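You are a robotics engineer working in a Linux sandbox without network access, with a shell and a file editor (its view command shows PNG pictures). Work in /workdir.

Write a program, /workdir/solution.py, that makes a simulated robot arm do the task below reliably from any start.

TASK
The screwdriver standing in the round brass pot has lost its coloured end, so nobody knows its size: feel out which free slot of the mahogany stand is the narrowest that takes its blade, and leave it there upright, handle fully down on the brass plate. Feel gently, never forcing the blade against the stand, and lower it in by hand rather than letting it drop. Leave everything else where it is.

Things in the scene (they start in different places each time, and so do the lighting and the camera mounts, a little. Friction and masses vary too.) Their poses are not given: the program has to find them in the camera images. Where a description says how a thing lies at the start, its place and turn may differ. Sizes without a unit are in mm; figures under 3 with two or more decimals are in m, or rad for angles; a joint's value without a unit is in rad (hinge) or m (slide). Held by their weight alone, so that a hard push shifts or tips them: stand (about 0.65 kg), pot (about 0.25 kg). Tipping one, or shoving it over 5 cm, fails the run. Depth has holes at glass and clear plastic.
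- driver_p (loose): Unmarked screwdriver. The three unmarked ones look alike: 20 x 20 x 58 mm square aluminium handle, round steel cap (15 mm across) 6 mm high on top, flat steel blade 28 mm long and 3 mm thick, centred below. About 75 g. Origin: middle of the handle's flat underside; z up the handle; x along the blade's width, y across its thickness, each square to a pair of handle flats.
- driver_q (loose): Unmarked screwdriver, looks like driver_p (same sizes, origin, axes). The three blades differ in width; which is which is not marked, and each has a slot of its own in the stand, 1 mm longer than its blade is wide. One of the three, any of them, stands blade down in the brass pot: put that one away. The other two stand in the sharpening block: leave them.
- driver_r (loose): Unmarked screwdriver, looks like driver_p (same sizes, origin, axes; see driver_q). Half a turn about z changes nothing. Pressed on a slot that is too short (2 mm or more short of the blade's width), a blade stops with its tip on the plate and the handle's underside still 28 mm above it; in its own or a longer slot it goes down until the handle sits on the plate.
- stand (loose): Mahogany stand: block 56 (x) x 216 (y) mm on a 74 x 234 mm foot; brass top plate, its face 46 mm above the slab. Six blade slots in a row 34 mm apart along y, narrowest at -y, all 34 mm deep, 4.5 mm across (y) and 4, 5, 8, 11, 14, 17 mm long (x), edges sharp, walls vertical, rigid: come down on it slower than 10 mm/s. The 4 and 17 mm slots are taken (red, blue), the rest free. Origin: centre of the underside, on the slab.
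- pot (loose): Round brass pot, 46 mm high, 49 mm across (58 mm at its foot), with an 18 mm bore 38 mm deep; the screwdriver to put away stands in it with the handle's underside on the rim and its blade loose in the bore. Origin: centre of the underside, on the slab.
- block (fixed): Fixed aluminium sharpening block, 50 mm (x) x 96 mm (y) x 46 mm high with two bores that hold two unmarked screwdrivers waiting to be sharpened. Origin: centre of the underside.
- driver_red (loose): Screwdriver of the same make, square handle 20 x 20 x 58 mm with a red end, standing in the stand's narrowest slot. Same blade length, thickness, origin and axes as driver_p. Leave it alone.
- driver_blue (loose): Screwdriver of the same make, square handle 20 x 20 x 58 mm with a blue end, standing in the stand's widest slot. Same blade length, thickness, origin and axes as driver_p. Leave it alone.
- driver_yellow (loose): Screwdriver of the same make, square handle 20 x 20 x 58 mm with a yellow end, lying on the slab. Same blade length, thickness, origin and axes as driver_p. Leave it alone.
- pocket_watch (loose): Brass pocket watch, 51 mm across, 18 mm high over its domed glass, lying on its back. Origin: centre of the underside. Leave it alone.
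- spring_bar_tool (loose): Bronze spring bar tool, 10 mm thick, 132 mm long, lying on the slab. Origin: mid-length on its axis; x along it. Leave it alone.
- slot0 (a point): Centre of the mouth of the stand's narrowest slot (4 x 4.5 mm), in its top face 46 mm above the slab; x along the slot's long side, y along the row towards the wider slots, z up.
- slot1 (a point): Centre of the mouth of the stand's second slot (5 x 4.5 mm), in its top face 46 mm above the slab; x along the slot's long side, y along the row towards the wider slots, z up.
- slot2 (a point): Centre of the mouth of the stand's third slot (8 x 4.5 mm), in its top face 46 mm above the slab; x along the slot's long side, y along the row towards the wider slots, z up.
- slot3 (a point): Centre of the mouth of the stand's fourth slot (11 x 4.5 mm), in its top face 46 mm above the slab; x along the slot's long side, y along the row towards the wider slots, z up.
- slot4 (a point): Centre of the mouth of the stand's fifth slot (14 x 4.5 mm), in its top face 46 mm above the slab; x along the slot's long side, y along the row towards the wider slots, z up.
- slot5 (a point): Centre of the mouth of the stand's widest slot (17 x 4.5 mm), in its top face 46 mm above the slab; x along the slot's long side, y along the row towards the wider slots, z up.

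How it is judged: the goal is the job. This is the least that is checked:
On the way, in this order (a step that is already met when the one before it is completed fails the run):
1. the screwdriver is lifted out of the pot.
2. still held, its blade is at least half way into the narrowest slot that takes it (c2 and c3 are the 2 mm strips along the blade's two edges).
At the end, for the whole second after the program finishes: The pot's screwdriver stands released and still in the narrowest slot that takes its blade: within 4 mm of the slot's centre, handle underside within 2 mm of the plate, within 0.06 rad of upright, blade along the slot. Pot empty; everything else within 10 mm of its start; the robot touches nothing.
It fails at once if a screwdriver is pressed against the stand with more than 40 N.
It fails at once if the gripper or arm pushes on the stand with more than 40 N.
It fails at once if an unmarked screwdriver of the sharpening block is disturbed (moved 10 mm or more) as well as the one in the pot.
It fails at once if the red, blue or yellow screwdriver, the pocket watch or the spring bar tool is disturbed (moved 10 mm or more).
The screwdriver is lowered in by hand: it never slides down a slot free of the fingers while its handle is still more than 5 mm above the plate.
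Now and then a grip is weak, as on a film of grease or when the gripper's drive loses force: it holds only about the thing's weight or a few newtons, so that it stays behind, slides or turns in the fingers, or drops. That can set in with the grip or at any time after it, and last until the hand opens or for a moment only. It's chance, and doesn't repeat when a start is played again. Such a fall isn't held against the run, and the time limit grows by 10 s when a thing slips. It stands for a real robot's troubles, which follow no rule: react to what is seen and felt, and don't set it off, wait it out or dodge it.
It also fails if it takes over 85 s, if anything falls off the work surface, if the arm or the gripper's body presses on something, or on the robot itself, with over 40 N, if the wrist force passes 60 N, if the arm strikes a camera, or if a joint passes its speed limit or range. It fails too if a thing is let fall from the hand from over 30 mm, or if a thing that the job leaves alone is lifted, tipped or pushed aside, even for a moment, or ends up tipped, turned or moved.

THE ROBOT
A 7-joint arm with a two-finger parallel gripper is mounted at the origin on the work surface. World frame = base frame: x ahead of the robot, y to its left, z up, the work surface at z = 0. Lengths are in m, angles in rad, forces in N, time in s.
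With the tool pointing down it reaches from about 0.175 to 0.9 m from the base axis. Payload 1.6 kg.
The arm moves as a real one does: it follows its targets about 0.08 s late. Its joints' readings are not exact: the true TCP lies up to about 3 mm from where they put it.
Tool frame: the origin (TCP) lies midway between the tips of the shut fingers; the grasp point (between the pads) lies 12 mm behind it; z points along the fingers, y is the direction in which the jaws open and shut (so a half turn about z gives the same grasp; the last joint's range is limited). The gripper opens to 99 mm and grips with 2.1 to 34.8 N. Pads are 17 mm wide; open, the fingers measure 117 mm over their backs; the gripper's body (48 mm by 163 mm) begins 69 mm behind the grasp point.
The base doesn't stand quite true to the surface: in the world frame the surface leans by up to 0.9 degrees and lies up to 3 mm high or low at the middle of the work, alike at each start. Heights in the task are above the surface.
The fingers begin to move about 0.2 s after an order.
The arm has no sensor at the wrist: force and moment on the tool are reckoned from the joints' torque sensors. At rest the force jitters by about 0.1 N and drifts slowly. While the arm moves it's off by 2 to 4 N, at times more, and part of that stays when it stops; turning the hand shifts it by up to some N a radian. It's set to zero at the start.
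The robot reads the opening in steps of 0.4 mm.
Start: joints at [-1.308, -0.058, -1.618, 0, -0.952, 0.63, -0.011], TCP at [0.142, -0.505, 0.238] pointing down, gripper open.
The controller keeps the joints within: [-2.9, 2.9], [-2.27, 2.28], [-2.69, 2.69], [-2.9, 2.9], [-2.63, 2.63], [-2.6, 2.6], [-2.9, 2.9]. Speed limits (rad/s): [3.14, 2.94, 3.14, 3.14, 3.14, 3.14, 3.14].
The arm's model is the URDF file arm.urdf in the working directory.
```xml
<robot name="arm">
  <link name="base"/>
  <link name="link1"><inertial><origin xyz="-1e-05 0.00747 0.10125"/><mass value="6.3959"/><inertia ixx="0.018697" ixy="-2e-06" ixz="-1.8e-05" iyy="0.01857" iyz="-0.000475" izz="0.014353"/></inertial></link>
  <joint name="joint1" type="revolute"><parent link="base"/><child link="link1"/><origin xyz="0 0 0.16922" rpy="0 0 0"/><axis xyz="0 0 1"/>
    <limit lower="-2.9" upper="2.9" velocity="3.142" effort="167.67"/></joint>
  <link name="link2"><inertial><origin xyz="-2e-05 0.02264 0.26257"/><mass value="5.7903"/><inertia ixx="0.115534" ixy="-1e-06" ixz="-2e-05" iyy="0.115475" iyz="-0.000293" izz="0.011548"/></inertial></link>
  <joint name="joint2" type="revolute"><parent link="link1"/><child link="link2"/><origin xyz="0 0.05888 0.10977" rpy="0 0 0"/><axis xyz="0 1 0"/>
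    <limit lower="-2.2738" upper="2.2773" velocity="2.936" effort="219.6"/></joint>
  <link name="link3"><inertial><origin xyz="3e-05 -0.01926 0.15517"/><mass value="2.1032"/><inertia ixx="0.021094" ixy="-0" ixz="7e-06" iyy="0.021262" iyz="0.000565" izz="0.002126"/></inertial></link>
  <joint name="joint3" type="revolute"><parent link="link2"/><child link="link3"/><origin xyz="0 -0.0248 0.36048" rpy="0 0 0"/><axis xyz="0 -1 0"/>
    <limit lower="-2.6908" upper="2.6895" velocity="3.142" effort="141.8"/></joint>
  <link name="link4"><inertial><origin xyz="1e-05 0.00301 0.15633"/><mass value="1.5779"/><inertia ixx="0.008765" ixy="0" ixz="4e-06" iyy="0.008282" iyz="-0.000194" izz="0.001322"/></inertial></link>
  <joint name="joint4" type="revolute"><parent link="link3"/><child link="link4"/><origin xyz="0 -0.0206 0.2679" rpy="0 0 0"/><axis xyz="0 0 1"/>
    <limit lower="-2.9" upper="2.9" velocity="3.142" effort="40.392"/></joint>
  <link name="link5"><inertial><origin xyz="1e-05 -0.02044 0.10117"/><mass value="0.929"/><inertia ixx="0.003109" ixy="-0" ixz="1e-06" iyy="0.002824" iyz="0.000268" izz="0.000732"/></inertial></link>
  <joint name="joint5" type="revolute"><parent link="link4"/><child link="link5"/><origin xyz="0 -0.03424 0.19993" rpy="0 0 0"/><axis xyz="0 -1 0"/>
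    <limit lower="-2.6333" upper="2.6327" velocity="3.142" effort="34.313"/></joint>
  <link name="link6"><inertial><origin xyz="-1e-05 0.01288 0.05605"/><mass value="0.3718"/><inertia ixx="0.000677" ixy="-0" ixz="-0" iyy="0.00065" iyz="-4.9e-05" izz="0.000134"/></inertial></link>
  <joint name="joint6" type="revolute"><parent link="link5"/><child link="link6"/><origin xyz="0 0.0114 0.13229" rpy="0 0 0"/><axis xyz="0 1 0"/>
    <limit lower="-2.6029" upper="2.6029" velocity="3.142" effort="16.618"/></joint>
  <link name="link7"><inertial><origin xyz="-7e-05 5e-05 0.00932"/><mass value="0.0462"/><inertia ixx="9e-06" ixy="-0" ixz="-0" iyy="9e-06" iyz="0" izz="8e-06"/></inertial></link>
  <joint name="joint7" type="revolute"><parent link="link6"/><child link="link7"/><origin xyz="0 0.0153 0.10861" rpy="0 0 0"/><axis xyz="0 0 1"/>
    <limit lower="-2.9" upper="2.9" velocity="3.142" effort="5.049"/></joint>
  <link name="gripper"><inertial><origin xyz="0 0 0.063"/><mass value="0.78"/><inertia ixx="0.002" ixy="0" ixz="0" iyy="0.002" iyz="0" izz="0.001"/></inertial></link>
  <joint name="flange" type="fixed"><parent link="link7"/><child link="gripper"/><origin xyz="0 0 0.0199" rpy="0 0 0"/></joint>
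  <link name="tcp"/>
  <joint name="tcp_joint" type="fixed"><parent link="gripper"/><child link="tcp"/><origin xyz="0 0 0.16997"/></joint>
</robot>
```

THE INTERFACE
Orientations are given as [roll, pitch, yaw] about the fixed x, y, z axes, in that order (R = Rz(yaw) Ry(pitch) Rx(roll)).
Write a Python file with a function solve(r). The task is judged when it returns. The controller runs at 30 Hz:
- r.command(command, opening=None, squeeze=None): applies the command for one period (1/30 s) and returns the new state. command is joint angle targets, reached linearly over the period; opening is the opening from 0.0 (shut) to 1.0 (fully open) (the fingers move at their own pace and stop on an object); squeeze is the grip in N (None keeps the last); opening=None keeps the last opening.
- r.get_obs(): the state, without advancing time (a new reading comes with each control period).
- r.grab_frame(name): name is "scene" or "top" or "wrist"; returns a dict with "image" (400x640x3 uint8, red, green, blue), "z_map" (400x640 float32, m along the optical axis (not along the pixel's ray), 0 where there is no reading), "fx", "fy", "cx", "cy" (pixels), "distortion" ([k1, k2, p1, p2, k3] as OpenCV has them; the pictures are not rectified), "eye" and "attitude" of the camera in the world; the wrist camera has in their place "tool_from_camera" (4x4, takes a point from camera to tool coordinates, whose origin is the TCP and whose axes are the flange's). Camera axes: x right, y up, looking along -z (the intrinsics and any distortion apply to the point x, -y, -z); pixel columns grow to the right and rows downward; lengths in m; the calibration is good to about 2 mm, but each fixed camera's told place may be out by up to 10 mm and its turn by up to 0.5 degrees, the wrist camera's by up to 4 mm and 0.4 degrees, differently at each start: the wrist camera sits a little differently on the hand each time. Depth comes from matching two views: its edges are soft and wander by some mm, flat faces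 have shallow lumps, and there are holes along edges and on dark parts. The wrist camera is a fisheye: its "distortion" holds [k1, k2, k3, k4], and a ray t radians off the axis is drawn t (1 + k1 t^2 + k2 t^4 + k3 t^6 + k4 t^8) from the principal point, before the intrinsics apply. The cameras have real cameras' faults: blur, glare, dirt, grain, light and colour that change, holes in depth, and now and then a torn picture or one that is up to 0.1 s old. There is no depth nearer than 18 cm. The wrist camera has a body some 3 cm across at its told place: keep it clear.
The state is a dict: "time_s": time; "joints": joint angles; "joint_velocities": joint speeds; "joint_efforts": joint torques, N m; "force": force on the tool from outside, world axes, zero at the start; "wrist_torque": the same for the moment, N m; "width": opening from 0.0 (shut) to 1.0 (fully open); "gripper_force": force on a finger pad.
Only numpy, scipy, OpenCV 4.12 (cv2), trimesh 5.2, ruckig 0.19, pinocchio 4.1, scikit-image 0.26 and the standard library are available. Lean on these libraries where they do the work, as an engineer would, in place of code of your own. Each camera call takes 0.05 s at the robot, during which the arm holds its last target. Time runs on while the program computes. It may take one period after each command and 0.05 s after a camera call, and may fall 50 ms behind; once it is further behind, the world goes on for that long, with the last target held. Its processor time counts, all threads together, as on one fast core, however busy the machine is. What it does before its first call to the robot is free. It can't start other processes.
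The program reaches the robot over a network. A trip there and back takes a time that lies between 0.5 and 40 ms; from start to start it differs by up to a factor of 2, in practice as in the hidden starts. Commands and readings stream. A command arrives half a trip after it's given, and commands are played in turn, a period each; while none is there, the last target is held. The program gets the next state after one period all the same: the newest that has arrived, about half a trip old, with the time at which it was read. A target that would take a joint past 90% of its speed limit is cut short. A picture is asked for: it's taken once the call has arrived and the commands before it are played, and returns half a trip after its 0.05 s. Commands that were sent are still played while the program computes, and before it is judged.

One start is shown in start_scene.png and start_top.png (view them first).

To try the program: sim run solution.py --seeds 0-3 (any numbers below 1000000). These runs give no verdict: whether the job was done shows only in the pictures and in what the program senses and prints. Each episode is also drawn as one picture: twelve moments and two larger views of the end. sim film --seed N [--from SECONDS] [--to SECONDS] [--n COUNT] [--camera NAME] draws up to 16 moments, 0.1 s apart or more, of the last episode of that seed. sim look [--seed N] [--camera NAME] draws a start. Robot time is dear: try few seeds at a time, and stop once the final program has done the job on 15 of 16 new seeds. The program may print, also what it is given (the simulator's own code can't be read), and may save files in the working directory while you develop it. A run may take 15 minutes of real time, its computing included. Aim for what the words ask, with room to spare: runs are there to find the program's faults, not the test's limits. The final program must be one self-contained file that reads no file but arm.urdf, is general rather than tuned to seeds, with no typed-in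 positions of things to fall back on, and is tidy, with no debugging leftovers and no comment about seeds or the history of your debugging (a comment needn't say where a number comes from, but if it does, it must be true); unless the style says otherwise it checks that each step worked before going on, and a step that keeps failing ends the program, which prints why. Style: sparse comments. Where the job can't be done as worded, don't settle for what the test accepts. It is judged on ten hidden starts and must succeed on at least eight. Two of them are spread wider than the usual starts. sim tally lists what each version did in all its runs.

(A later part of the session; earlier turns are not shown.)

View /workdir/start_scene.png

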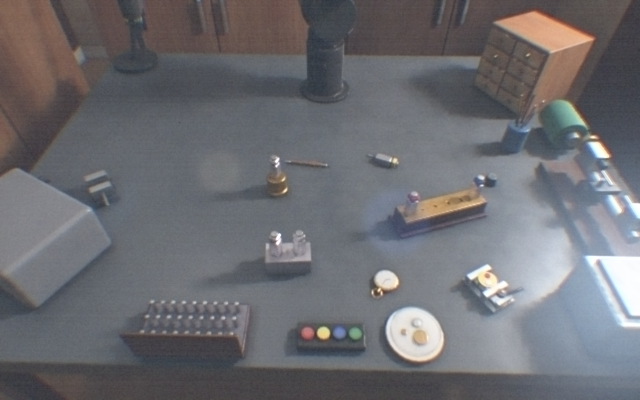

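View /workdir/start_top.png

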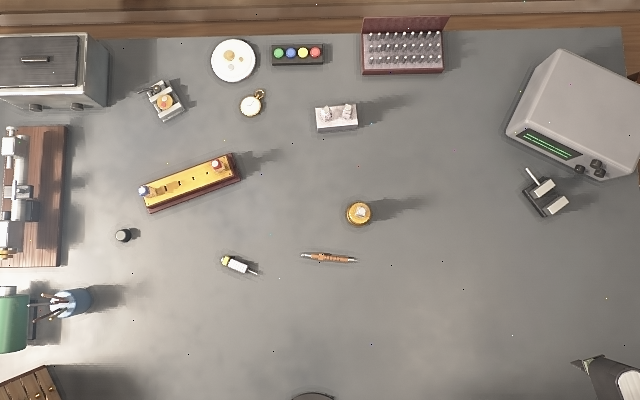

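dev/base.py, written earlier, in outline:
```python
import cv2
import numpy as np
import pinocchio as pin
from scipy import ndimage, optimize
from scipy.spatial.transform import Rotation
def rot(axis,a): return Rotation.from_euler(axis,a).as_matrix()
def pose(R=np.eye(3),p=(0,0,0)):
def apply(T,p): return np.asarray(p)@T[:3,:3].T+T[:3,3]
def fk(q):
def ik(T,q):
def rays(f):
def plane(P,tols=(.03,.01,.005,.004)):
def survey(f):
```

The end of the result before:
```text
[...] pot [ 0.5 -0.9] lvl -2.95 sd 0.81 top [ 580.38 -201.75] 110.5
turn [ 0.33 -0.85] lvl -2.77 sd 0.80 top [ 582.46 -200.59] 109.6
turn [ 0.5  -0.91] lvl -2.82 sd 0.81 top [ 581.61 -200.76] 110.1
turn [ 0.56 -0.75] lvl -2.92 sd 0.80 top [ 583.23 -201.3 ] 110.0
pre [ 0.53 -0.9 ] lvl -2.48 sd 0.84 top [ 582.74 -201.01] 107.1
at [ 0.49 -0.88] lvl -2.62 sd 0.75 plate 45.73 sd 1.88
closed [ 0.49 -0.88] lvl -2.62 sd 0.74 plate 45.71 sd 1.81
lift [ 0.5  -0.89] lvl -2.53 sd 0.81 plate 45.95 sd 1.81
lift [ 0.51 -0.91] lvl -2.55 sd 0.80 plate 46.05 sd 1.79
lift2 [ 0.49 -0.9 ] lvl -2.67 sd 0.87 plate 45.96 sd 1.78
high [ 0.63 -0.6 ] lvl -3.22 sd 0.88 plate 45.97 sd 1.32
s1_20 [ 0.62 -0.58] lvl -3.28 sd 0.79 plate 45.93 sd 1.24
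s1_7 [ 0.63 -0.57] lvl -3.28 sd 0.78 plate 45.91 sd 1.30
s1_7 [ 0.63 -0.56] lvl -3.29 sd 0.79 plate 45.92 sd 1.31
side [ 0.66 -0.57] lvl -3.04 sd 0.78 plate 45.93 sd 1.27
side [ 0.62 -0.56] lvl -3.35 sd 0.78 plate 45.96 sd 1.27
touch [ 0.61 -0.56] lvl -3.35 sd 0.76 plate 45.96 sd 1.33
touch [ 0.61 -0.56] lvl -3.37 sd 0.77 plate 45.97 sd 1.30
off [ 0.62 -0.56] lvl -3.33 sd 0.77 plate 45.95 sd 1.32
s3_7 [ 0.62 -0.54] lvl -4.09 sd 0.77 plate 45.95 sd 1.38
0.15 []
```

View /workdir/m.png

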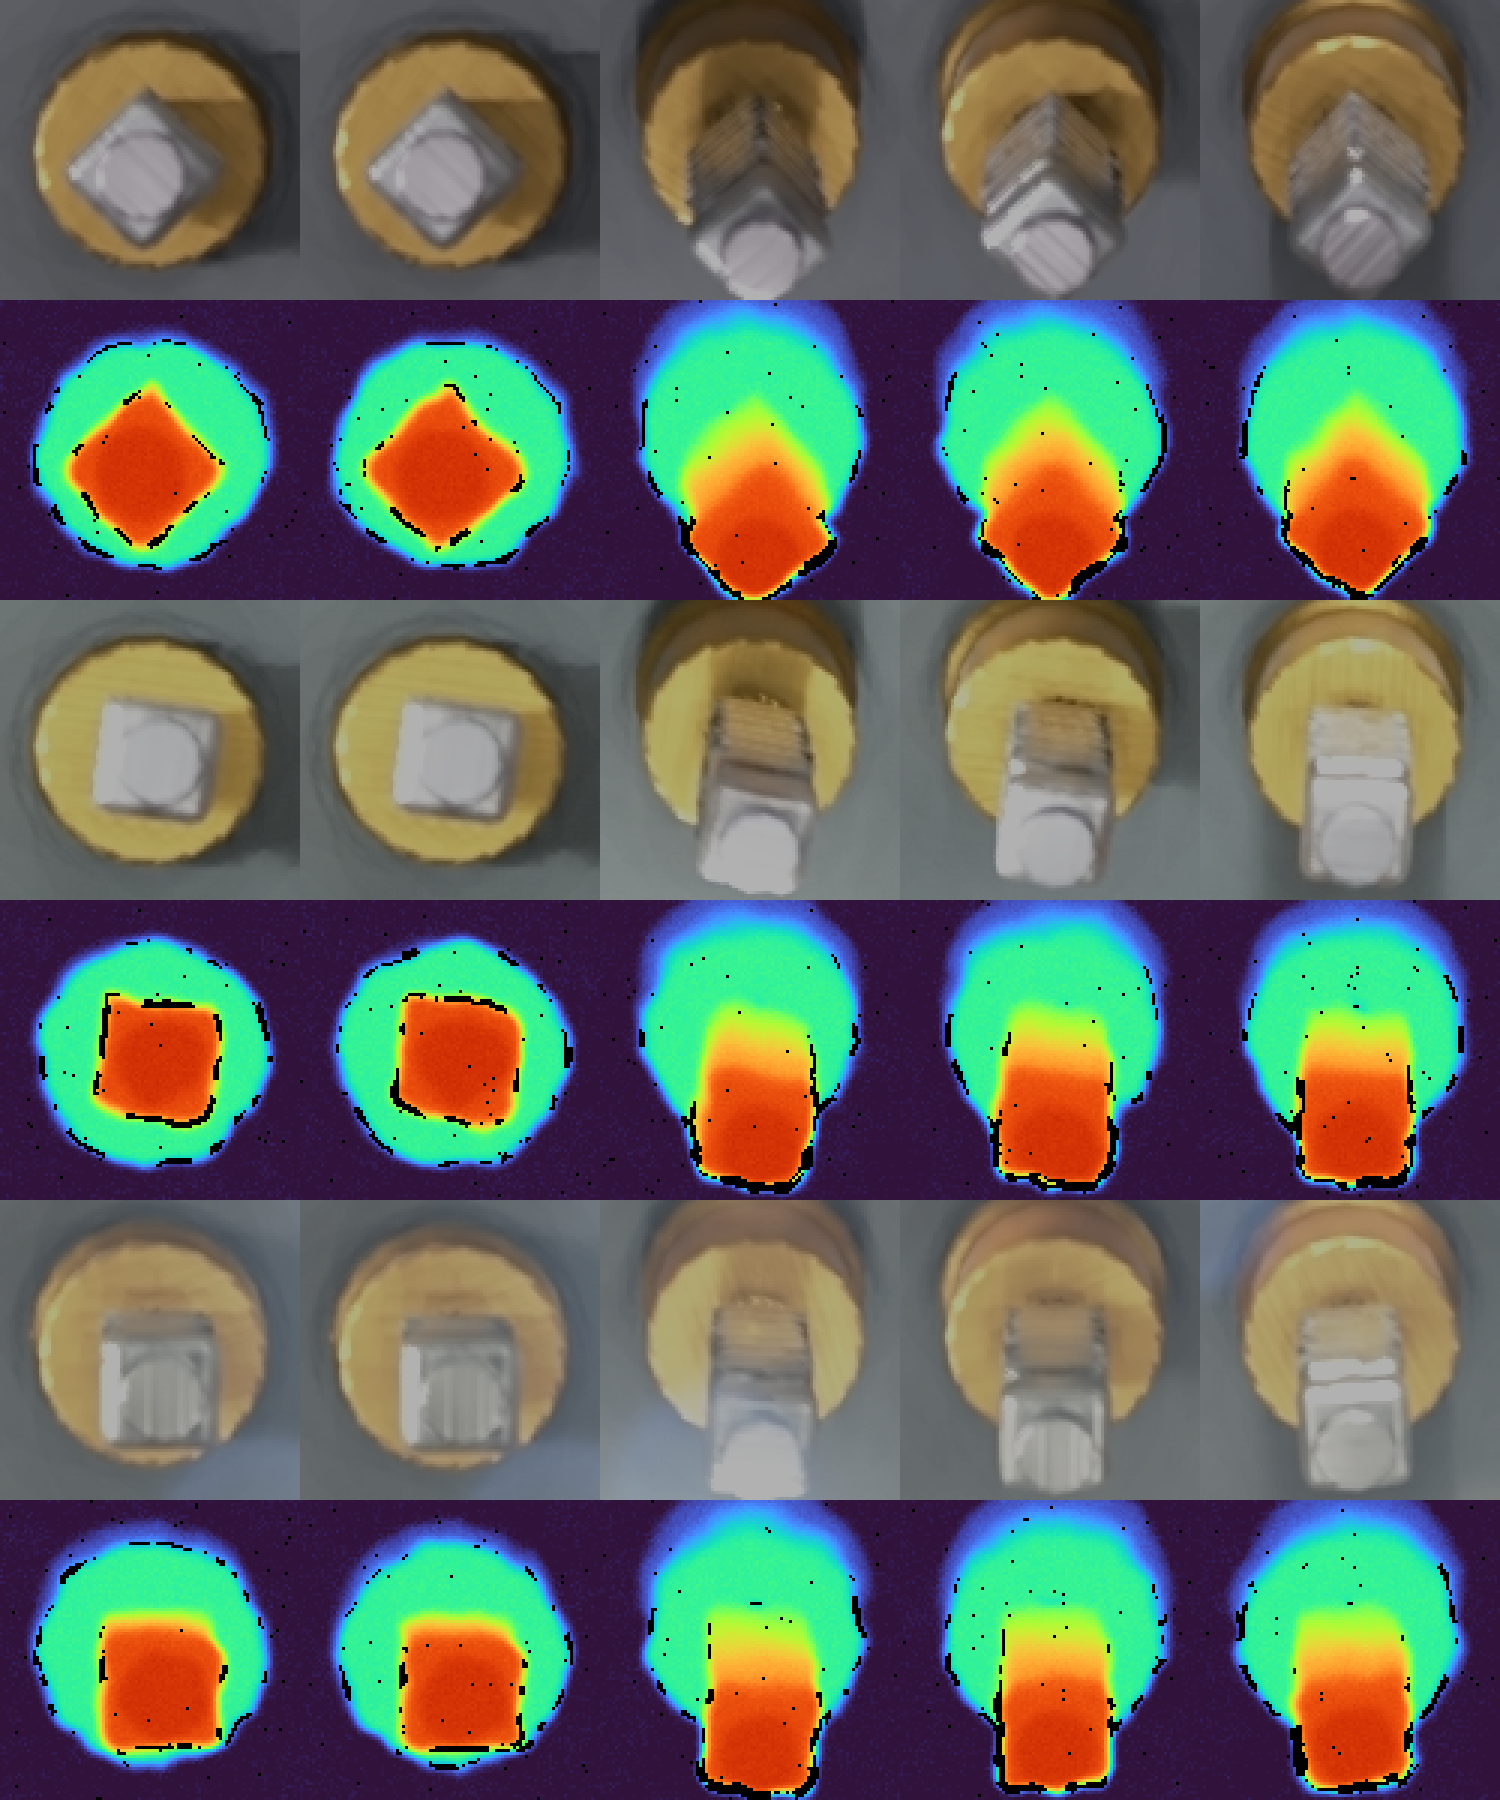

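```bash
cd /workdir; cat > solution.py <<'E'
"""Take the screwdriver from the pot and feel out the narrowest slot that takes it.

The handle is gripped with the hand leaning, so that the wrist camera sees the blade's broad face
and the slot in one picture. The free slots are then tried by touch from the narrowest upwards.

Frames are 4x4 matrices. A driver frame has its origin at the blade's tip, x along its width,
y towards the wrist camera and z up the handle. The stand frame lies in the plate's face.
"""
import cv2
import numpy as np
import pinocchio as pin
import ruckig
from numpy.linalg import inv, norm
from scipy import ndimage, optimize, special
from scipy.spatial.transform import Rotation

cv2.setNumThreads(1)

MM = 1e-3
DT = 1 / 30
MAX_OPENING = 99 * MM
SQUEEZE = 34.0
JOINT_SPEED = 2.3

BLADE_LENGTH, BLADE_THICKNESS = 28 * MM, 3 * MM
HANDLE_WIDTH, HANDLE_LENGTH, CAP_HEIGHT = 20 * MM, 58 * MM, 6 * MM
DRIVER_LENGTH = BLADE_LENGTH + HANDLE_LENGTH + CAP_HEIGHT
PLATE_HEIGHT = 46 * MM
SLOT_WIDTH, SLOT_PITCH = 4.5 * MM, 34 * MM
SLOT_LENGTHS = np.array([5, 8, 11, 14]) * MM
SLOT_Y = (np.arange(4) - 1.5) * SLOT_PITCH

LEAN = np.radians(20)
GRIP_HEIGHT = BLADE_LENGTH + 42 * MM
CARRY_HEIGHT = 80 * MM
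HOVER = 8 * MM
CREEP = 3.5 * MM
SEARCH = np.array([(0, 0), (0, 0), (0, .7), (0, -.7), (.5, 0), (-.5, 0),
                   (.5, .8), (-.5, -.8), (-.5, .8), (.5, -.8)]) * MM

MODEL = pin.buildModelFromUrdf("arm.urdf")
DATA = MODEL.createData()
TCP = MODEL.getFrameId("tcp")


class Failed(Exception):
    """The job can't go on."""


class Dropped(Exception):
    """The screwdriver has left the fingers."""


class Regrip(Exception):
    """The screwdriver is still held, but needs a fresh grip."""


# Geometry

def shift(x=0.0, y=0.0, z=0.0):
    T = np.eye(4)
    T[:3, 3] = x, y, z
    return T


def turn(axes, angles):
    T = np.eye(4)
    T[:3, :3] = Rotation.from_euler(axes, angles).as_matrix()
    return T


def apply(T, points):
    return np.asarray(points) @ T[:3, :3].T + T[:3, 3]


def heading(T):
    return np.arctan2(T[1, 0], T[0, 0])


def wrap(angle):
    return (angle + np.pi) % (2 * np.pi) - np.pi


def grip_pose(lean=LEAN, height=GRIP_HEIGHT):
    """The tool in the driver frame."""
    return shift(z=height) @ turn("yz", [np.pi + lean, np.pi / 2]) @ shift(z=12 * MM)


def fit_slab(points):
    """Coefficients of z = a x + b y + c for the plane that most points lie on."""
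    A = np.c_[points[:, :2], np.ones(len(points))]
    plane = np.array([0, 0, np.median(points[:, 2])])
    for tolerance in (20 * MM, 8 * MM, 4 * MM, 3 * MM):
        near = abs(points[:, 2] - A @ plane) < tolerance
        plane = np.linalg.lstsq(A[near], points[near, 2], rcond=None)[0]
    return plane


def on_slab(plane, xy, yaw=0.0):
    """Frame standing square on a plane."""
    tilt = turn("xy", [plane[1], -plane[0]])
    return shift(*xy, plane @ [*xy, 1]) @ tilt @ turn("z", yaw)


def grid(xs, ys, z=0.0):
    return np.dstack([*np.meshgrid(xs, ys), np.full((len(ys), len(xs)), z)])


def peak(values):
    """Index of the maximum, between samples."""
    i = int(np.clip(np.argmax(values), 1, len(values) - 2))
    a, b, c = values[i - 1:i + 2]
    return i + np.clip(0.5 * (a - c) / min(a - 2 * b + c, -1e-9), -1, 1)


def forward(q):
    pin.framesForwardKinematics(MODEL, DATA, np.asarray(q))
    return DATA.oMf[TCP].homogeneous.copy()


def inverse(T, q):
    q = q.copy()
    for _ in range(40):
        now = forward(q)
        error = np.r_[T[:3, 3] - now[:3, 3], pin.log3(T[:3, :3] @ now[:3, :3].T)]
        if abs(error).max() < 2e-6:
            return q
        J = pin.computeFrameJacobian(MODEL, DATA, q, TCP, pin.LOCAL_WORLD_ALIGNED)
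        q += J.T @ np.linalg.solve(J @ J.T + 1e-6 * np.eye(6), error)
    raise Failed("a pose is out of reach")


# Cameras

def pixel_rays(frame):
    """Each pixel's ray in camera coordinates, scaled to unit depth."""
    v, u = np.indices(frame["z_map"].shape)
    x, y = (u - frame["cx"]) / frame["fx"], (v - frame["cy"]) / frame["fy"]
    K = np.array([[frame["fx"], 0, frame["cx"]], [0, frame["fy"], frame["cy"]], [0, 0, 1]])
    undistort = cv2.fisheye.undistortPoints if "tool_from_camera" in frame else cv2.undistortPoints
    pixels = np.dstack([u, v]).reshape(-1, 1, 2).astype(float)
    x, y = undistort(pixels, K, np.asarray(frame["distortion"], float)).reshape(-1, 2).T
    return np.stack([x, -y, -np.ones_like(x)], -1).reshape(*u.shape, 3).astype(np.float32)


def median3(a, b, c):
    return np.maximum(np.minimum(a, b), np.minimum(np.maximum(a, b), c))


class View:
    """The median of three frames, which gets rid of torn ones and of some grain."""

    def __init__(self, frames, rays, camera, tool=None):
        self.image = median3(*(f["image"] for f in frames)).astype(np.float32)
        self.depth = median3(*(f["z_map"] for f in frames))
        self.lens, self.rays, self.camera, self.tool = frames[0], rays, camera, tool

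    def cloud(self, frame=np.eye(4), stride=1):
        depth = self.depth[::stride, ::stride]
        points = self.rays[::stride, ::stride][depth > 0] * depth[depth > 0, None]
        return apply(inv(frame) @ self.camera, points)

    def slab(self):
        points = self.cloud(stride=6)
        return fit_slab(points[abs(points[:, 2]) < 25 * MM])

    def sample(self, frame, points, layer=None, method=cv2.INTER_CUBIC):
        """What the wrist camera shows at a grid of points given in a frame."""
        x, y, z = np.moveaxis(apply(inv(self.camera) @ frame, points), -1, 0)
        radius = np.hypot(x, y) + 1e-12
        t = np.arctan2(radius, -z)
        scale = t * np.polyval([*self.lens["distortion"][::-1], 1], t * t) / radius
        u = self.lens["cx"] + self.lens["fx"] * x * scale
        v = self.lens["cy"] - self.lens["fy"] * y * scale
        return cv2.remap(self.image if layer is None else layer, u.astype(np.float32),
                         v.astype(np.float32), method, borderMode=cv2.BORDER_REPLICATE)


# Finding things

class HeightMap:
    """Heights above the slab within the arm's reach, from the top camera."""
    CELL = 3 * MM
    CORNER = np.array([0.15, -0.6])
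    SHAPE = (260, 400)

    def __init__(self, view):
        points = view.cloud()
        cells = np.floor((points[:, :2] - self.CORNER) / self.CELL).astype(int)
        inside = ((cells >= 0) & (cells < self.SHAPE)).all(1)
        points, cells = points[inside], cells[inside]
        self.slab = fit_slab(points[::20])
        heights = np.full(self.SHAPE, -1, np.float32)
        np.maximum.at(heights, tuple(cells.T), points[:, 2] - points[:, :2] @ self.slab[:2] - self.slab[2])
        nearest = ndimage.distance_transform_edt(heights == -1, return_distances=False, return_indices=True)
        self.heights = heights[tuple(nearest)].clip(-0.05, 0.2)
        self.points, self.colours = points, view.image[view.depth > 0][inside]

    def match(self, shape, mask):
        cost = cv2.matchTemplate(self.heights, shape.astype(np.float32), cv2.TM_SQDIFF,
                                 mask=mask.astype(np.float32)) / mask.sum()
        best = np.unravel_index(np.argmin(cost), cost.shape)
        return np.sqrt(abs(cost[best])), (best + np.array(shape.shape) / 2) * self.CELL + self.CORNER

    def find_pot(self):
        radius = np.hypot(*np.mgrid[-14:15, -14:15]) * self.CELL
        misfit, xy = self.match(PLATE_HEIGHT * (radius < 25 * MM) + 55 * MM * (radius < 11 * MM), radius < 40 * MM)
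        if misfit > 26 * MM:
            raise Failed("the pot with its screwdriver is not to be seen")
        return on_slab(self.slab, xy) @ shift(z=PLATE_HEIGHT)

    def find_stand(self):
        i, j = np.mgrid[-44:45, -44:45] * self.CELL
        fits = []
        for yaw in np.arange(-np.pi / 2, np.pi / 2, 0.08):
            x, y = np.cos(yaw) * i + np.sin(yaw) * j, np.cos(yaw) * j - np.sin(yaw) * i
            shape = (PLATE_HEIGHT * ((abs(x) < 28 * MM) & (abs(y) < 108 * MM))
                     + 55 * MM * (np.hypot(x, abs(y) - 2.5 * SLOT_PITCH) < 11 * MM))
            fits.append((*self.match(shape, (abs(x) < 45 * MM) & (abs(y) < 122 * MM)), yaw))
        misfit, xy, yaw = min(fits, key=lambda fit: fit[0])
        if misfit > 22 * MM:
            raise Failed("the stand is not to be seen")
        return on_slab(self.slab, xy, yaw) @ shift(z=PLATE_HEIGHT)


def find_handle(view, site):
    """Driver frame of the screwdriver standing near a site, seen from straight above; else None."""
    slab = view.slab()
    floor = on_slab(slab, site[:2, 3])
    points = view.cloud(floor)
    points = points[(norm(points[:, :2], axis=1) < 30 * MM) & (abs(points[:, 2] - 0.108) < 18 * MM)]
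    if len(points) < 500:
        return None
    points = points[norm(points[:, :2] - np.median(points[:, :2], axis=0), axis=1) < 18 * MM]
    centre = points[:, :2].mean(0)
    spokes = (points[:, :2] - centre) @ [1, 1j]
    top = np.percentile(points[:, 2], 85)
    return floor @ shift(*centre, top - DRIVER_LENGTH) @ turn("z", np.angle(-np.sum(spokes ** 4)) / 4)


def measure_blade(views, held):
    """The blade's width and the corrected driver frame in the tool, or None if no blade shows.

    The first view must have a distant background. Depth gives the rough outline and the face's
    distance; the edges that all the pictures share give the exact outline.
    """
    step = 0.25 * MM
    xs, zs = np.arange(-64, 65) * step, np.arange(-80, 161) * step
    first = views[0]
    driver = first.tool @ held

    def face(y):
        return grid(xs, zs, y)[..., [0, 2, 1]]

    points = first.cloud(driver)
    points = points[(abs(points[:, 0]) < 13 * MM) & (abs(points[:, 1]) < 14 * MM) & (abs(points[:, 2]) < 35 * MM)]
    if len(points) < 40:
        return None
    points = points[points[:, 2] < np.percentile(points[:, 2], 3) + 13 * MM]
    face_y = np.percentile(points[:, 1], 65)
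    reach = -apply(inv(first.camera) @ driver, [0, face_y, 0])[2]
    near = (first.depth < reach + 30 * MM).astype(np.float32)
    near = first.sample(driver, face(face_y), near, cv2.INTER_LINEAR)
    middle = abs(xs - np.median(points[:, 0])) < 1.5 * MM
    tip = int(np.argmin(np.cumsum(near[:, middle].mean(1) - 0.5)))
    if not 12 < tip < len(zs) - 60:
        return None
    outline = near[tip + 8:tip + 48].mean(0) * (abs(xs - xs[middle].mean()) < 10 * MM)
    centre = np.average(np.arange(len(xs)), weights=outline + 1e-9)
    half = outline.sum() / 2

    across, along = 0, 0
    for view in views:
        picture = view.sample(view.tool @ held, face(face_y))
        picture /= picture[tip - 8:tip + 48].mean() + 1
        across += norm(ndimage.gaussian_filter(picture, (5, 1.2, 0), order=(0, 1, 0)), axis=2) ** 0.7
        along += norm(ndimage.gaussian_filter(picture, (1.5, 3, 0), order=(1, 0, 0)), axis=2) ** 0.7
    sides, index = across[tip + 8:tip + 44].mean(0), np.arange(len(xs))
    left, right = (peak(sides * ((side * (index - centre) > max(half - 12, 2)) & (side * (index - centre) < half + 5)))
                   for side in (-1, 1))
    end = along[:, int(left) + 2:max(int(right) - 1, int(left) + 3)].mean(1)
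    tip = peak(end * (abs(np.arange(len(zs)) - tip - 2) < 12))
    x, z = xs[0] + step * (left + right) / 2, zs[0] + step * tip
    return (right - left) * step, held @ shift(x, face_y - BLADE_THICKNESS / 2, z)


def handle_profile(view, held):
    """The light and dark ribs along the handle's near face, every 0.2 mm."""
    points = grid(np.arange(-6, 7) * MM, np.arange(0, 100, 0.2) * MM, HANDLE_WIDTH / 2)[..., [0, 2, 1]]
    grey = view.sample(view.tool @ held, points).mean((1, 2))
    ribs = ndimage.gaussian_filter1d(grey, 2) - ndimage.gaussian_filter1d(grey, 10)
    return (ribs / (ndimage.gaussian_filter1d(abs(ribs), 25) + 1)).astype(np.float32)


def handle_slide(before, after):
    """How far the handle has slid up between two profiles, and how well they match."""
    start, stop = 130, 400
    match = cv2.matchTemplate(after[:, None], before[start:stop, None], cv2.TM_CCOEFF_NORMED).ravel()
    return (peak(match) - start) * 0.2 * MM, match.max()


def measure_slot(view, stand, centre, length):
    """Centre of a slot in the stand frame, from its two ends and its edge nearest the camera.

    The far edge is no guide, as the lit wall under it shows.
    """
    xs = np.arange(-length / 2 / MM - 3.5, length / 2 / MM + 3.6, 0.35)
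    ys = np.arange(-2.6, 6.1, 0.35)
    points = grid(xs * MM, ys * MM)
    grey = view.sample(stand @ shift(*centre), points).mean(2).ravel()
    x, y = points[..., 0].ravel() / MM, points[..., 1].ravel() / MM

    def fit(p):
        dx, near, far, half, blur = p
        hole = ((special.ndtr((x - dx + half) / blur) - special.ndtr((x - dx - half) / blur))
                * (special.ndtr((y - far) / (1.3 * blur)) - special.ndtr((y - near) / (1.3 * blur))))
        A = np.c_[-hole, np.ones_like(x), x, y]
        weights = np.linalg.lstsq(A, grey, rcond=None)[0]
        return A @ weights - grey, weights[0]

    half, edge = length / 2 / MM, SLOT_WIDTH / 2 / MM
    result = optimize.least_squares(lambda p: fit(p)[0], [0, edge, -1.5, half, 0.5], max_nfev=25, xtol=1e-3,
                                    bounds=([-3, -0.5, -6, half - 1.5, 0.2], [3, 5.5, 2, half + 1.5, 1.2]))
    residual, contrast = fit(result.x)
    dx, near, far, fitted, _ = result.x
    if contrast < max(3 * residual.std(), 4) or abs(fitted - half) > 0.8 or not 2 < near - far < 6.5:
        return None
    return np.asarray(centre) + np.array([dx, near - edge]) * MM


def find_slots(view, stand):
    """The stand frame set on the row of free slots, or None."""
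    stand = on_slab(view.slab(), stand[:2, 3], heading(stand)) @ shift(z=PLATE_HEIGHT)
    step = 0.5 * MM
    x, y, _ = np.moveaxis(grid(np.arange(-22, 23) * step, np.arange(-116, 117) * step), -1, 0)
    row = sum((abs(x) < length / 2) & (abs(y - at) < SLOT_WIDTH / 2) for length, at in zip(SLOT_LENGTHS, SLOT_Y))
    row = cv2.GaussianBlur(row.astype(np.float32), (0, 0), 1.2)
    grey = view.sample(stand, grid(np.arange(-80, 81) * step, np.arange(-166, 167) * step)).mean(2)
    grey = cv2.GaussianBlur(grey, (0, 0), 1)
    lit = cv2.morphologyEx(grey, cv2.MORPH_CLOSE, np.ones((17, 1)))
    dark = (lit - grey) / (lit + 10)
    fits = []
    for yaw in np.arange(-0.14, 0.15, 0.02):
        turned = cv2.warpAffine(dark, cv2.getRotationMatrix2D((80, 166), np.degrees(yaw), 1), dark.shape[::-1])
        for flip, pattern in ((0, row), (np.pi, row[::-1])):
            _, score, _, at = cv2.minMaxLoc(cv2.matchTemplate(turned, pattern, cv2.TM_CCOEFF_NORMED))
            fits.append((score, yaw, flip, (np.array(at) - (58, 50)) * step))
    score, yaw, flip, xy = max(fits, key=lambda fit: fit[0])
    if score < 0.5:
        return None
    stand = stand @ turn("z", yaw) @ shift(*xy) @ turn("z", flip)
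    seen = {k: measure_slot(view, stand, (0, SLOT_Y[k]), SLOT_LENGTHS[k]) for k in range(4)}
    seen = {k: xy for k, xy in seen.items() if xy is not None}
    return set_on_slots(stand, seen) if len(seen) > 1 else stand


def set_on_slots(stand, seen):
    """Move the stand frame onto slot centres measured in it."""
    ys, points = SLOT_Y[list(seen)], np.array(list(seen.values()))
    yaw = -np.polyfit(ys, points[:, 0], 1)[0] if len(seen) > 1 else 0.0
    return stand @ shift(*points.mean(0)) @ turn("z", yaw) @ shift(y=-ys.mean())


# The robot

class Robot:
    def __init__(self, link):
        self.link = link
        self.state = link.get_obs()
        self.q = np.array(self.state["joints"])
        self.opening = MAX_OPENING
        self.holding = False
        self.rays = {}
        self.mount_error = np.eye(4)

    @property
    def target(self):
        return forward(self.q)

    @property
    def tool(self):
        return forward(self.state["joints"])

    @property
    def gap(self):
        return self.state["width"] * MAX_OPENING

    def step(self, q):
        self.q = q
        self.state = self.link.command(q, opening=self.opening / MAX_OPENING, squeeze=SQUEEZE)

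    def check_hold(self):
        if self.holding and self.gap < 10 * MM:
            self.holding = False
            raise Dropped

    def rest(self, seconds):
        for _ in range(round(seconds / DT)):
            self.step(self.q)
        self.check_hold()

    def plan(self, goal, speed, acceleration, pace=1.0):
        """Joint targets for a straight move of the TCP."""
        start = self.target
        travel, spin = goal[:3, 3] - start[:3, 3], pin.log3(goal[:3, :3] @ start[:3, :3].T)
        length = max(norm(travel), 0.2 * norm(spin), 1e-6)
        request, profile = ruckig.InputParameter(1), ruckig.Trajectory(1)
        request.target_position = [length]
        request.max_velocity, request.max_acceleration = [speed], [acceleration]
        request.max_jerk = [8 * acceleration]
        ruckig.Ruckig(1).calculate(request, profile)
        path = [self.q]
        for t in np.linspace(0, profile.duration, int(profile.duration / pace / DT) + 2)[1:]:
            share = profile.at_time(t)[0][0] / length
            T = shift(*(start[:3, 3] + share * travel))
            T[:3, :3] = pin.exp3(share * spin) @ start[:3, :3]
            path.append(inverse(T, path[-1]))
        path = np.array(path)
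        if (abs(path) > MODEL.upperPositionLimit - 0.03).any():
            raise Failed("a move would take a joint out of its range")
        excess = abs(np.diff(path, axis=0)).max() / DT / JOINT_SPEED
        return self.plan(goal, speed, acceleration, 0.95 * pace / excess) if excess > 1 else path[1:]

    def move(self, goal, speed=0.4, acceleration=None):
        for q in self.plan(goal, speed, acceleration or (0.7 if self.holding else 1.3)):
            self.step(q)
        self.check_hold()

    def feel(self, direction, distance, speed, limit):
        """Creep along a direction; True if a force against it rose by the limit and stopped the hand.

        The reading wanders as the arm moves, so it is compared with its recent past.
        """
        start, forces = self.target, [-direction @ self.state["force"]] * 10
        travel = np.minimum(np.arange(1, distance / (speed * DT) + 1) * speed * DT, distance)
        for along in [*travel, *[distance] * 5]:
            self.step(inverse(shift(*(along * direction)) @ start, self.q))
            self.check_hold()
            forces.append(-direction @ self.state["force"])
            if forces[-1] - np.median(forces[-24:-4]) > limit or forces[-1] - forces[0] > limit + 6:
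                return True
        return False

    def close(self):
        self.opening = 0.0
        for _ in range(45):
            self.step(self.q)
            if self.state["gripper_force"] > 1.5 or self.gap < 10 * MM:
                break
        self.rest(0.2)
        self.holding = abs(self.gap - HANDLE_WIDTH) < 2 * MM
        return self.holding

    def open(self, opening):
        self.holding, self.opening = False, opening
        for _ in range(45):
            self.step(self.q)
            if self.gap > opening - 3 * MM:
                return
        raise Failed("the fingers do not open")

    def look(self, name="wrist", settle=0.25):
        self.rest(settle)
        frames = [self.link.grab_frame(name) for _ in range(3)]
        self.state = self.link.get_obs()
        first = frames[0]
        if name not in self.rays:
            self.rays[name] = pixel_rays(first)
        if name == "wrist":
            return View(frames, self.rays[name], self.tool @ self.mount_error @ first["tool_from_camera"], self.tool)
        return View(frames, self.rays[name], shift(*first["eye"]) @ turn("xyz", first["attitude"]))


# The job

class Job:
    def __init__(self, link):
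        self.robot = Robot(link)
        self.map = HeightMap(self.robot.look("top", settle=0))
        self.pot, self.stand = self.map.find_pot(), self.map.find_stand()
        self.held = inv(grip_pose())
        self.first_slot = 0

    def log(self, message):
        print(f"{self.robot.state['time_s']:5.1f} s  {message}")

    def bring(self, site, x=0.0, y=0.0, z=0.0, **pace):
        """Move the blade's tip to a place given in a site's frame."""
        self.robot.move(site @ shift(x, y, z) @ inv(self.held), **pace)

    def tip_in(self, site):
        return (inv(site) @ self.robot.tool @ self.held)[:3, 3]

    def look_down(self, site, yaw):
        """Look from straight above a site, with the camera on the y side of the given heading."""
        self.robot.move(shift(*site[:2, 3], 0.18) @ turn("z", yaw) @ shift(y=-80 * MM) @ grip_pose(0, 0), speed=0.6)
        return self.robot.look()

    def grip_headings(self, driver):
        """Headings square to the handle that the last joint can reach, nearest the stand's first."""
        bearing = np.arctan2(driver[1, 3], driver[0, 3])
        yaws = [wrap(heading(driver) + k * np.pi / 2) for k in range(4)]
        yaws = [yaw for yaw in yaws if abs(wrap(yaw + np.pi / 2 - bearing)) < 2.65]
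        return sorted(yaws, key=lambda yaw: abs(wrap(yaw + 0.3 - heading(self.stand))))

    def locate_in_pot(self):
        """Find the handle from two sides, which also shows how far off the camera is mounted."""
        self.robot.opening = 50 * MM
        bearing = np.arctan2(self.pot[1, 3], self.pot[0, 3])
        first_view = self.look_down(self.pot, bearing - np.pi / 2 - 0.4)
        first = find_handle(first_view, self.pot)
        if first is None:
            raise Failed("no screwdriver shows in the pot")
        second_view = self.look_down(first, self.grip_headings(first)[0])
        second = find_handle(second_view, first)
        if second is None:
            raise Failed("no screwdriver shows in the pot")
        R1, R2 = first_view.tool[:2, :2], second_view.tool[:2, :2]
        error = np.linalg.solve(R1 - R2, first[:2, 3] - second[:2, 3])
        if norm(error) > 8 * MM:
            raise Failed("two looks at the handle disagree")
        self.robot.mount_error = shift(*-error)
        slab = (first_view.slab() + second_view.slab()) / 2
        driver = on_slab(slab, second[:2, 3] - R2 @ error, heading(second))
        driver[2, 3] = second[2, 3]
        return driver

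    def pick(self, driver):
        """Lift the standing screwdriver, gripped so that its blade's broad face is towards the camera."""
        robot, yaws = self.robot, self.grip_headings(driver)
        yaw, turns = yaws[0], 0
        for _ in range(5):
            site = driver @ turn("z", yaw - heading(driver))
            self.held = inv(grip_pose())
            if abs(self.tip_in(site)[2]) > 5 * MM:
                self.bring(site, z=45 * MM)
                self.bring(site, speed=0.15)
                robot.rest(0.15)
            if not robot.close():
                self.log("the fingers did not close square on the handle")
                raise Dropped
            self.home = site
            self.bring(site, z=BLADE_LENGTH + 14 * MM, speed=0.12)
            blade = measure_blade([robot.look()], self.held)
            if blade is None:
                raise Regrip("the blade is not where it should be")
            width, self.held = blade
            edge_on = width < BLADE_THICKNESS + 0.6 * MM and turns < 2
            weak = robot.state["gripper_force"] < 0.85 * SQUEEZE
            self.log(f"lifted: the blade looks {width / MM:.1f} mm wide, pad force {robot.state['gripper_force']:.0f} N")
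            if not edge_on and not weak:
                return
            self.held = inv(grip_pose())
            self.bring(site, z=4 * MM, speed=0.08)
            robot.feel(-site[:3, 2], 4.5 * MM, 12 * MM, 3)
            robot.open(50 * MM)
            if edge_on:
                self.bring(site, z=45 * MM)
                yaw, turns = next(y for y in yaws if abs(np.sin(y - yaw)) > 0.9), turns + 1
        raise Failed("no firm grip on the screwdriver")

    def sight(self):
        """Carry the screwdriver to the stand; measure the row of slots and the blade there."""
        robot = self.robot
        self.bring(self.home, z=BLADE_LENGTH + CARRY_HEIGHT)
        side = np.sign(self.tip_in(self.stand)[0])
        for x, y in ((60, -10), (-60, -10), (70, -30)):
            self.bring(self.stand, side * x * MM, y * MM, CARRY_HEIGHT)
            overview = robot.look()
            stand = find_slots(overview, self.stand)
            if stand is not None:
                break
        else:
            raise Failed("the slots are not to be seen")
        self.stand = stand
        self.bring(stand, side * 17 * MM, 30 * MM, 70 * MM)
        view = robot.look()
        blade = measure_blade([overview, view], self.held)
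        if blade is None:
            raise Regrip("the blade is not where it should be")
        self.width, held = blade
        moved = (inv(self.held) @ held)[:3, 3]
        self.log(f"at the stand: the blade looks {self.width / MM:.1f} mm wide, moved {np.round(moved / MM, 1)}")
        self.held = self.sighted = held
        if abs(moved[1]) > 3 * MM or abs(moved[2]) > 10 * MM:
            raise Regrip("the screwdriver has shifted in the fingers")
        self.ribs = handle_profile(view, held)

    def track(self, view):
        """Follow the handle's sliding in the fingers; returns the slide since the last call."""
        slide, match = handle_slide(self.ribs, handle_profile(view, self.held))
        self.log(f"  track {slide / MM:.2f} {match:.2f}")
        if match < 0.5:
            raise Regrip("the handle no longer looks as it did")
        if abs(slide) > 0.4 * MM:
            self.held = self.held @ shift(z=slide)
            self.log(f"the handle slid {slide / MM:.1f} mm in the fingers")
        else:
            slide = 0.0
        self.ribs = handle_profile(view, self.held)
        return slide

    def aim(self, k, seen):
        """Hover over slot k and return its centre in the stand frame."""
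        guess = apply(set_on_slots(np.eye(4), seen) if seen else np.eye(4), [0, SLOT_Y[k], 0])[:2]
        self.bring(self.stand, *guess, HOVER, speed=0.15, acceleration=0.4)
        view = self.robot.look()
        self.track(view)
        # The blue screwdriver hides the last slot, which is placed from the others instead.
        centre = measure_slot(view, self.stand, guess, SLOT_LENGTHS[k]) if k < 3 else None
        self.log(f"  aim {k} {np.round(guess / MM, 2)} {None if centre is None else np.round(centre / MM, 2)}")
        if centre is None:
            return guess
        seen[k] = centre
        return centre

    def try_slot(self, xy):
        """Lower the tip gently at a point; True if it goes in. A refusal gives the plate's height."""
        robot = self.robot
        self.bring(self.stand, *xy, 3 * MM, speed=0.02, acceleration=0.15)
        stopped = robot.feel(-self.stand[:3, 2], 6.5 * MM, CREEP, 2.2)
        robot.rest(0.1)
        slid = self.track(robot.look(settle=0)) > 0
        tip = self.tip_in(self.stand)
        self.log(f"  poke {np.round(xy / MM, 2)} tip {np.round(tip / MM, 2)} stopped {stopped}")
        if tip[2] < -2.2 * MM or not (stopped or slid):
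            return True
        self.stand = self.stand @ shift(z=tip[2])
        return False

    def seat(self, xy):
        """Lower the screwdriver until its handle is felt on the plate."""
        robot, down = self.robot, -self.stand[:3, 2]
        for _ in range(6):
            left = BLADE_LENGTH + self.tip_in(self.stand)[2]
            stopped = left > 3 * MM and robot.feel(down, left - 2.5 * MM, 8 * MM, 4)
            stopped = stopped or robot.feel(down, min(left, 2.5 * MM) + 2 * MM, CREEP, 2.5)
            slid = self.track(robot.look(settle=0.1)) > 0
            tip = self.tip_in(self.stand)
            self.log(f"  seat tip {np.round(tip / MM, 2)} stopped {stopped}")
            if (stopped or slid) and BLADE_LENGTH + tip[2] < 1.2 * MM:
                return
        raise Regrip("the handle does not come down on the plate")

    def fit(self):
        """Try the slots from the narrowest up and seat the screwdriver in the first that takes it."""
        seen = {}
        for k in range(self.first_slot, 4):
            self.first_slot = max(k - 1, 0)
            # A refusal by a slot that looks long enough may be a near miss: feel around it.
            may_fit = self.width < SLOT_LENGTHS[k] + 0.5 * MM
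            for n, offset in enumerate(SEARCH if may_fit else SEARCH[:1]):
                if n < 2:
                    centre = self.aim(k, seen)
                if self.try_slot(centre + offset):
                    self.log(f"the {SLOT_LENGTHS[k] / MM:.0f} mm slot takes the blade")
                    self.seat(centre + offset)
                    return centre + offset
                self.bring(self.stand, *centre + offset, 4 * MM, speed=0.05, acceleration=0.4)
            if may_fit:
                raise Regrip("the blade does not enter a slot that looks long enough")
            self.log(f"the {SLOT_LENGTHS[k] / MM:.0f} mm slot refuses the blade")
        raise Regrip("no slot takes the blade")

    def run(self):
        self.pick(self.locate_in_pot())
        self.sight()
        xy = self.fit()
        self.robot.open(36 * MM)
        self.bring(self.stand, *xy, 50 * MM, speed=0.2)
        self.log("done")


def solve(r):
    try:
        Job(r).run()
    except Failed as reason:
        print(f"Stopped: {reason}.")
E
cat > dev/wrap.py <<'E'

# ---- dev wrapper ----
import pickle as _pk, zlib as _zl, traceback as _tb, os as _os
_solve=solve
class _Rec:
    def __init__(s,r): s.r=r;s.log=[];s.tag=None;s.views=[];s.calls=[]
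    def get_obs(s): return s.r.get_obs()
    def command(s,q,**k):
        o=s.r.command(q,**k);s.log.append((np.array(q),k,o));return o
    def grab_frame(s,n):
        f=s.r.grab_frame(n)
        if s.tag is None: s.tag='%08x'%_zl.crc32(f['image'].tobytes());print('tag',s.tag)
        return f
def solve(r):
    rec=_Rec(r);g=globals()
    look=Robot.look
    def look2(self,name='wrist',**k):
        v=look(self,name,**k);v.idx=len(rec.views);v.t=self.state['time_s'];v.name=name;rec.views.append(v);return v
    Robot.look=look2
    def enc(a):
        if isinstance(a,View):return ('view',a.idx)
        if isinstance(a,list):return [enc(x) for x in a]
        return a
    def spy(n):
        f=g[n]
        def w(*a):
            res=f(*a);rec.calls.append((n,[enc(x) for x in a],res));return res
        g[n]=w
    for n in('measure_blade','measure_slot','find_slots','find_handle','handle_profile','find_lying'):
        if n in g: spy(n)
    if '_inject' in g: _inject(rec)
    try: _solve(rec)
    except Exception: print(_tb.format_exc())
    V=[dict(image=v.image.astype('u1'),depth=v.depth,lens={k:x for k,x in v.lens.items() if k not in('image','z_map')},camera=v.camera,tool=v.tool,t=v.t,name=v.name) for v in rec.views]
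    _pk.dump(dict(log=rec.log,views=V,calls=rec.calls),open(f'data/r_{rec.tag}.pkl','wb'))
E
cat > dev/go.sh <<'E'
cd /workdir; cat solution.py $2 dev/wrap.py > dev/run.py; sim run dev/run.py --seeds $1 | grep -v -e printed:
E
cat > dev/load.py <<'E'
import sys,glob,pickle,time,os;sys.path.insert(0,'/workdir')
from solution import *
import solution as S
np.set_printoptions(precision=2,suppress=True,linewidth=200)
_R={}
def load(fn):
    d=pickle.load(open(fn if '/' in fn else f'data/r_{fn}.pkl','rb'));V=[]
    for x in d['views']:
        f=dict(x['lens'],image=x['image'],z_map=x['depth'])
        if x['name'] not in _R:_R[x['name']]=pixel_rays(f)
        v=View([f]*3,_R[x['name']],x['camera'],x['tool']);v.t=x['t'];v.name=x['name'];V.append(v)
    def dec(a):
        if isinstance(a,tuple) and len(a)==2 and isinstance(a[0],str):return V[a[1]]
        if isinstance(a,list):return [dec(x) for x in a]
        return a
    d['V']=V;d['calls']=[(n,dec(a),r) for n,a,r in d['calls']];return d
def sheet(d,out='m.png',cols=4,crop=None,sel=None):
    I=[]
    for i,v in enumerate(d['V']):
        if sel and i not in sel: continue
        im=v.image[...,::-1].astype('u1')
        im=cv2.resize(im[crop],None,fx=2.5,fy=2.5) if crop else cv2.resize(im,(480,300))
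        cv2.putText(im,f'{i} {v.t:.1f}',(5,20),0,.6,(0,255,0),2);I.append(im)
    while len(I)%cols:I.append(I[0]*0)
    cv2.imwrite(out,np.vstack([np.hstack(I[i:i+cols]) for i in range(0,len(I),cols)]))
E
sed -i '/^    x, y = (u - frame\["cx"\])/d' solution.py
python - <<'E'
import sys;sys.path.insert(0,'dev')
from load import *
import base
print(grip_pose()); print(base.rot('z',np.pi/2)@base.rot('y',LEAN)@np.diag([-1,1,-1]))
for fn in sorted(glob.glob('data/p1_*')):
    F=pickle.load(open(fn,'rb'))['top'];t=time.time();f=F[0]
    m=HeightMap(View(F,pixel_rays(f),shift(*f['eye'])@turn('xyz',f['attitude'])));p,s=m.find_pot(),m.find_stand();print(p[:3,3]*1e3,s[:3,3]*1e3,heading(s),time.time()-t)
for fn in sorted(glob.glob('data/e2_*')):
    d=pickle.load(open(fn,'rb'));F={f['name']:f for f in d['fr']};t=time.time();R=pixel_rays(F['pot']);print(time.time()-t,abs(R-base.rays(F['pot'])).max())
    V={n:View([f]*3,R,f['T']@f['tool_from_camera'],f['T']) for n,f in F.items()}
    held=inv(grip_pose(LEAN,.063))
    for ns in(['lift'],['lift2'],['lift2','lift','high']):
        t=time.time();w,h=measure_blade([V[n] for n in ns],held);print(ns,w*1e3,(inv(held)@h)[:3,3]*1e3,time.time()-t)
    P={n:handle_profile(V[n],h) for n in('lift2','high','s1_20','s1_7','side','touch','off')}
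    print([(n,np.round(np.array(handle_slide(P['high'],p))*[1e3,1],2)) for n,p in P.items()])
E
```

```text
[[-0.   -1.   -0.   -0.  ]
 [-0.94  0.   -0.34 -0.  ]
 [ 0.34 -0.   -0.94  0.06]
 [ 0.    0.    0.    1.  ]]
[[-0.   -1.   -0.  ]
 [-0.94  0.   -0.34]
 [ 0.34  0.   -0.94]]
[ 487.48 -300.79   50.86] [469.48 188.21  43.3 ] 0.029200192241768654 0.3181750774383545
[ 391.53 -151.06   42.43] [592.53 214.94  38.74] -0.05079394983760186 0.29589295387268066
[ 523.48 -271.34   40.46] [580.48  82.66  39.26] -0.2907948553582022 0.27538132667541504
[523.38 -67.02  48.12] [562.38 100.98  46.47] -0.29078453462914644 0.2880978584289551
[ 424.63 -156.99   41.3 ] [538.63  86.01  38.26] -0.1307883109356166 0.28063488006591797
[ 421.35 -222.99   47.74] [502.35  65.01  44.82] 0.1891920004300809 0.2728407382965088
[ 466.42 -238.05   40.15] [547.42 208.95  35.88] -0.05079398114294908 0.2900979518890381
[ 580.33 -318.75   46.78] [601.33 209.25  38.29] 0.1091894254672707 0.2753109931945801
[ 610.13 -322.02   43.2 ] [514.13  91.98  38.14] -0.2107955921083301 0.2789888381958008
[ 589.23 -196.11   52.67] [475.23 -25.11  50.54] -0.29079522716873035 0.27176570892333984
0.035202741622924805 2.0778434883794716e-07
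Traceback (most recent call last):
  File "<stdin>", line 13, in <module>
TypeError: cannot unpack non-iterable NoneType object
```

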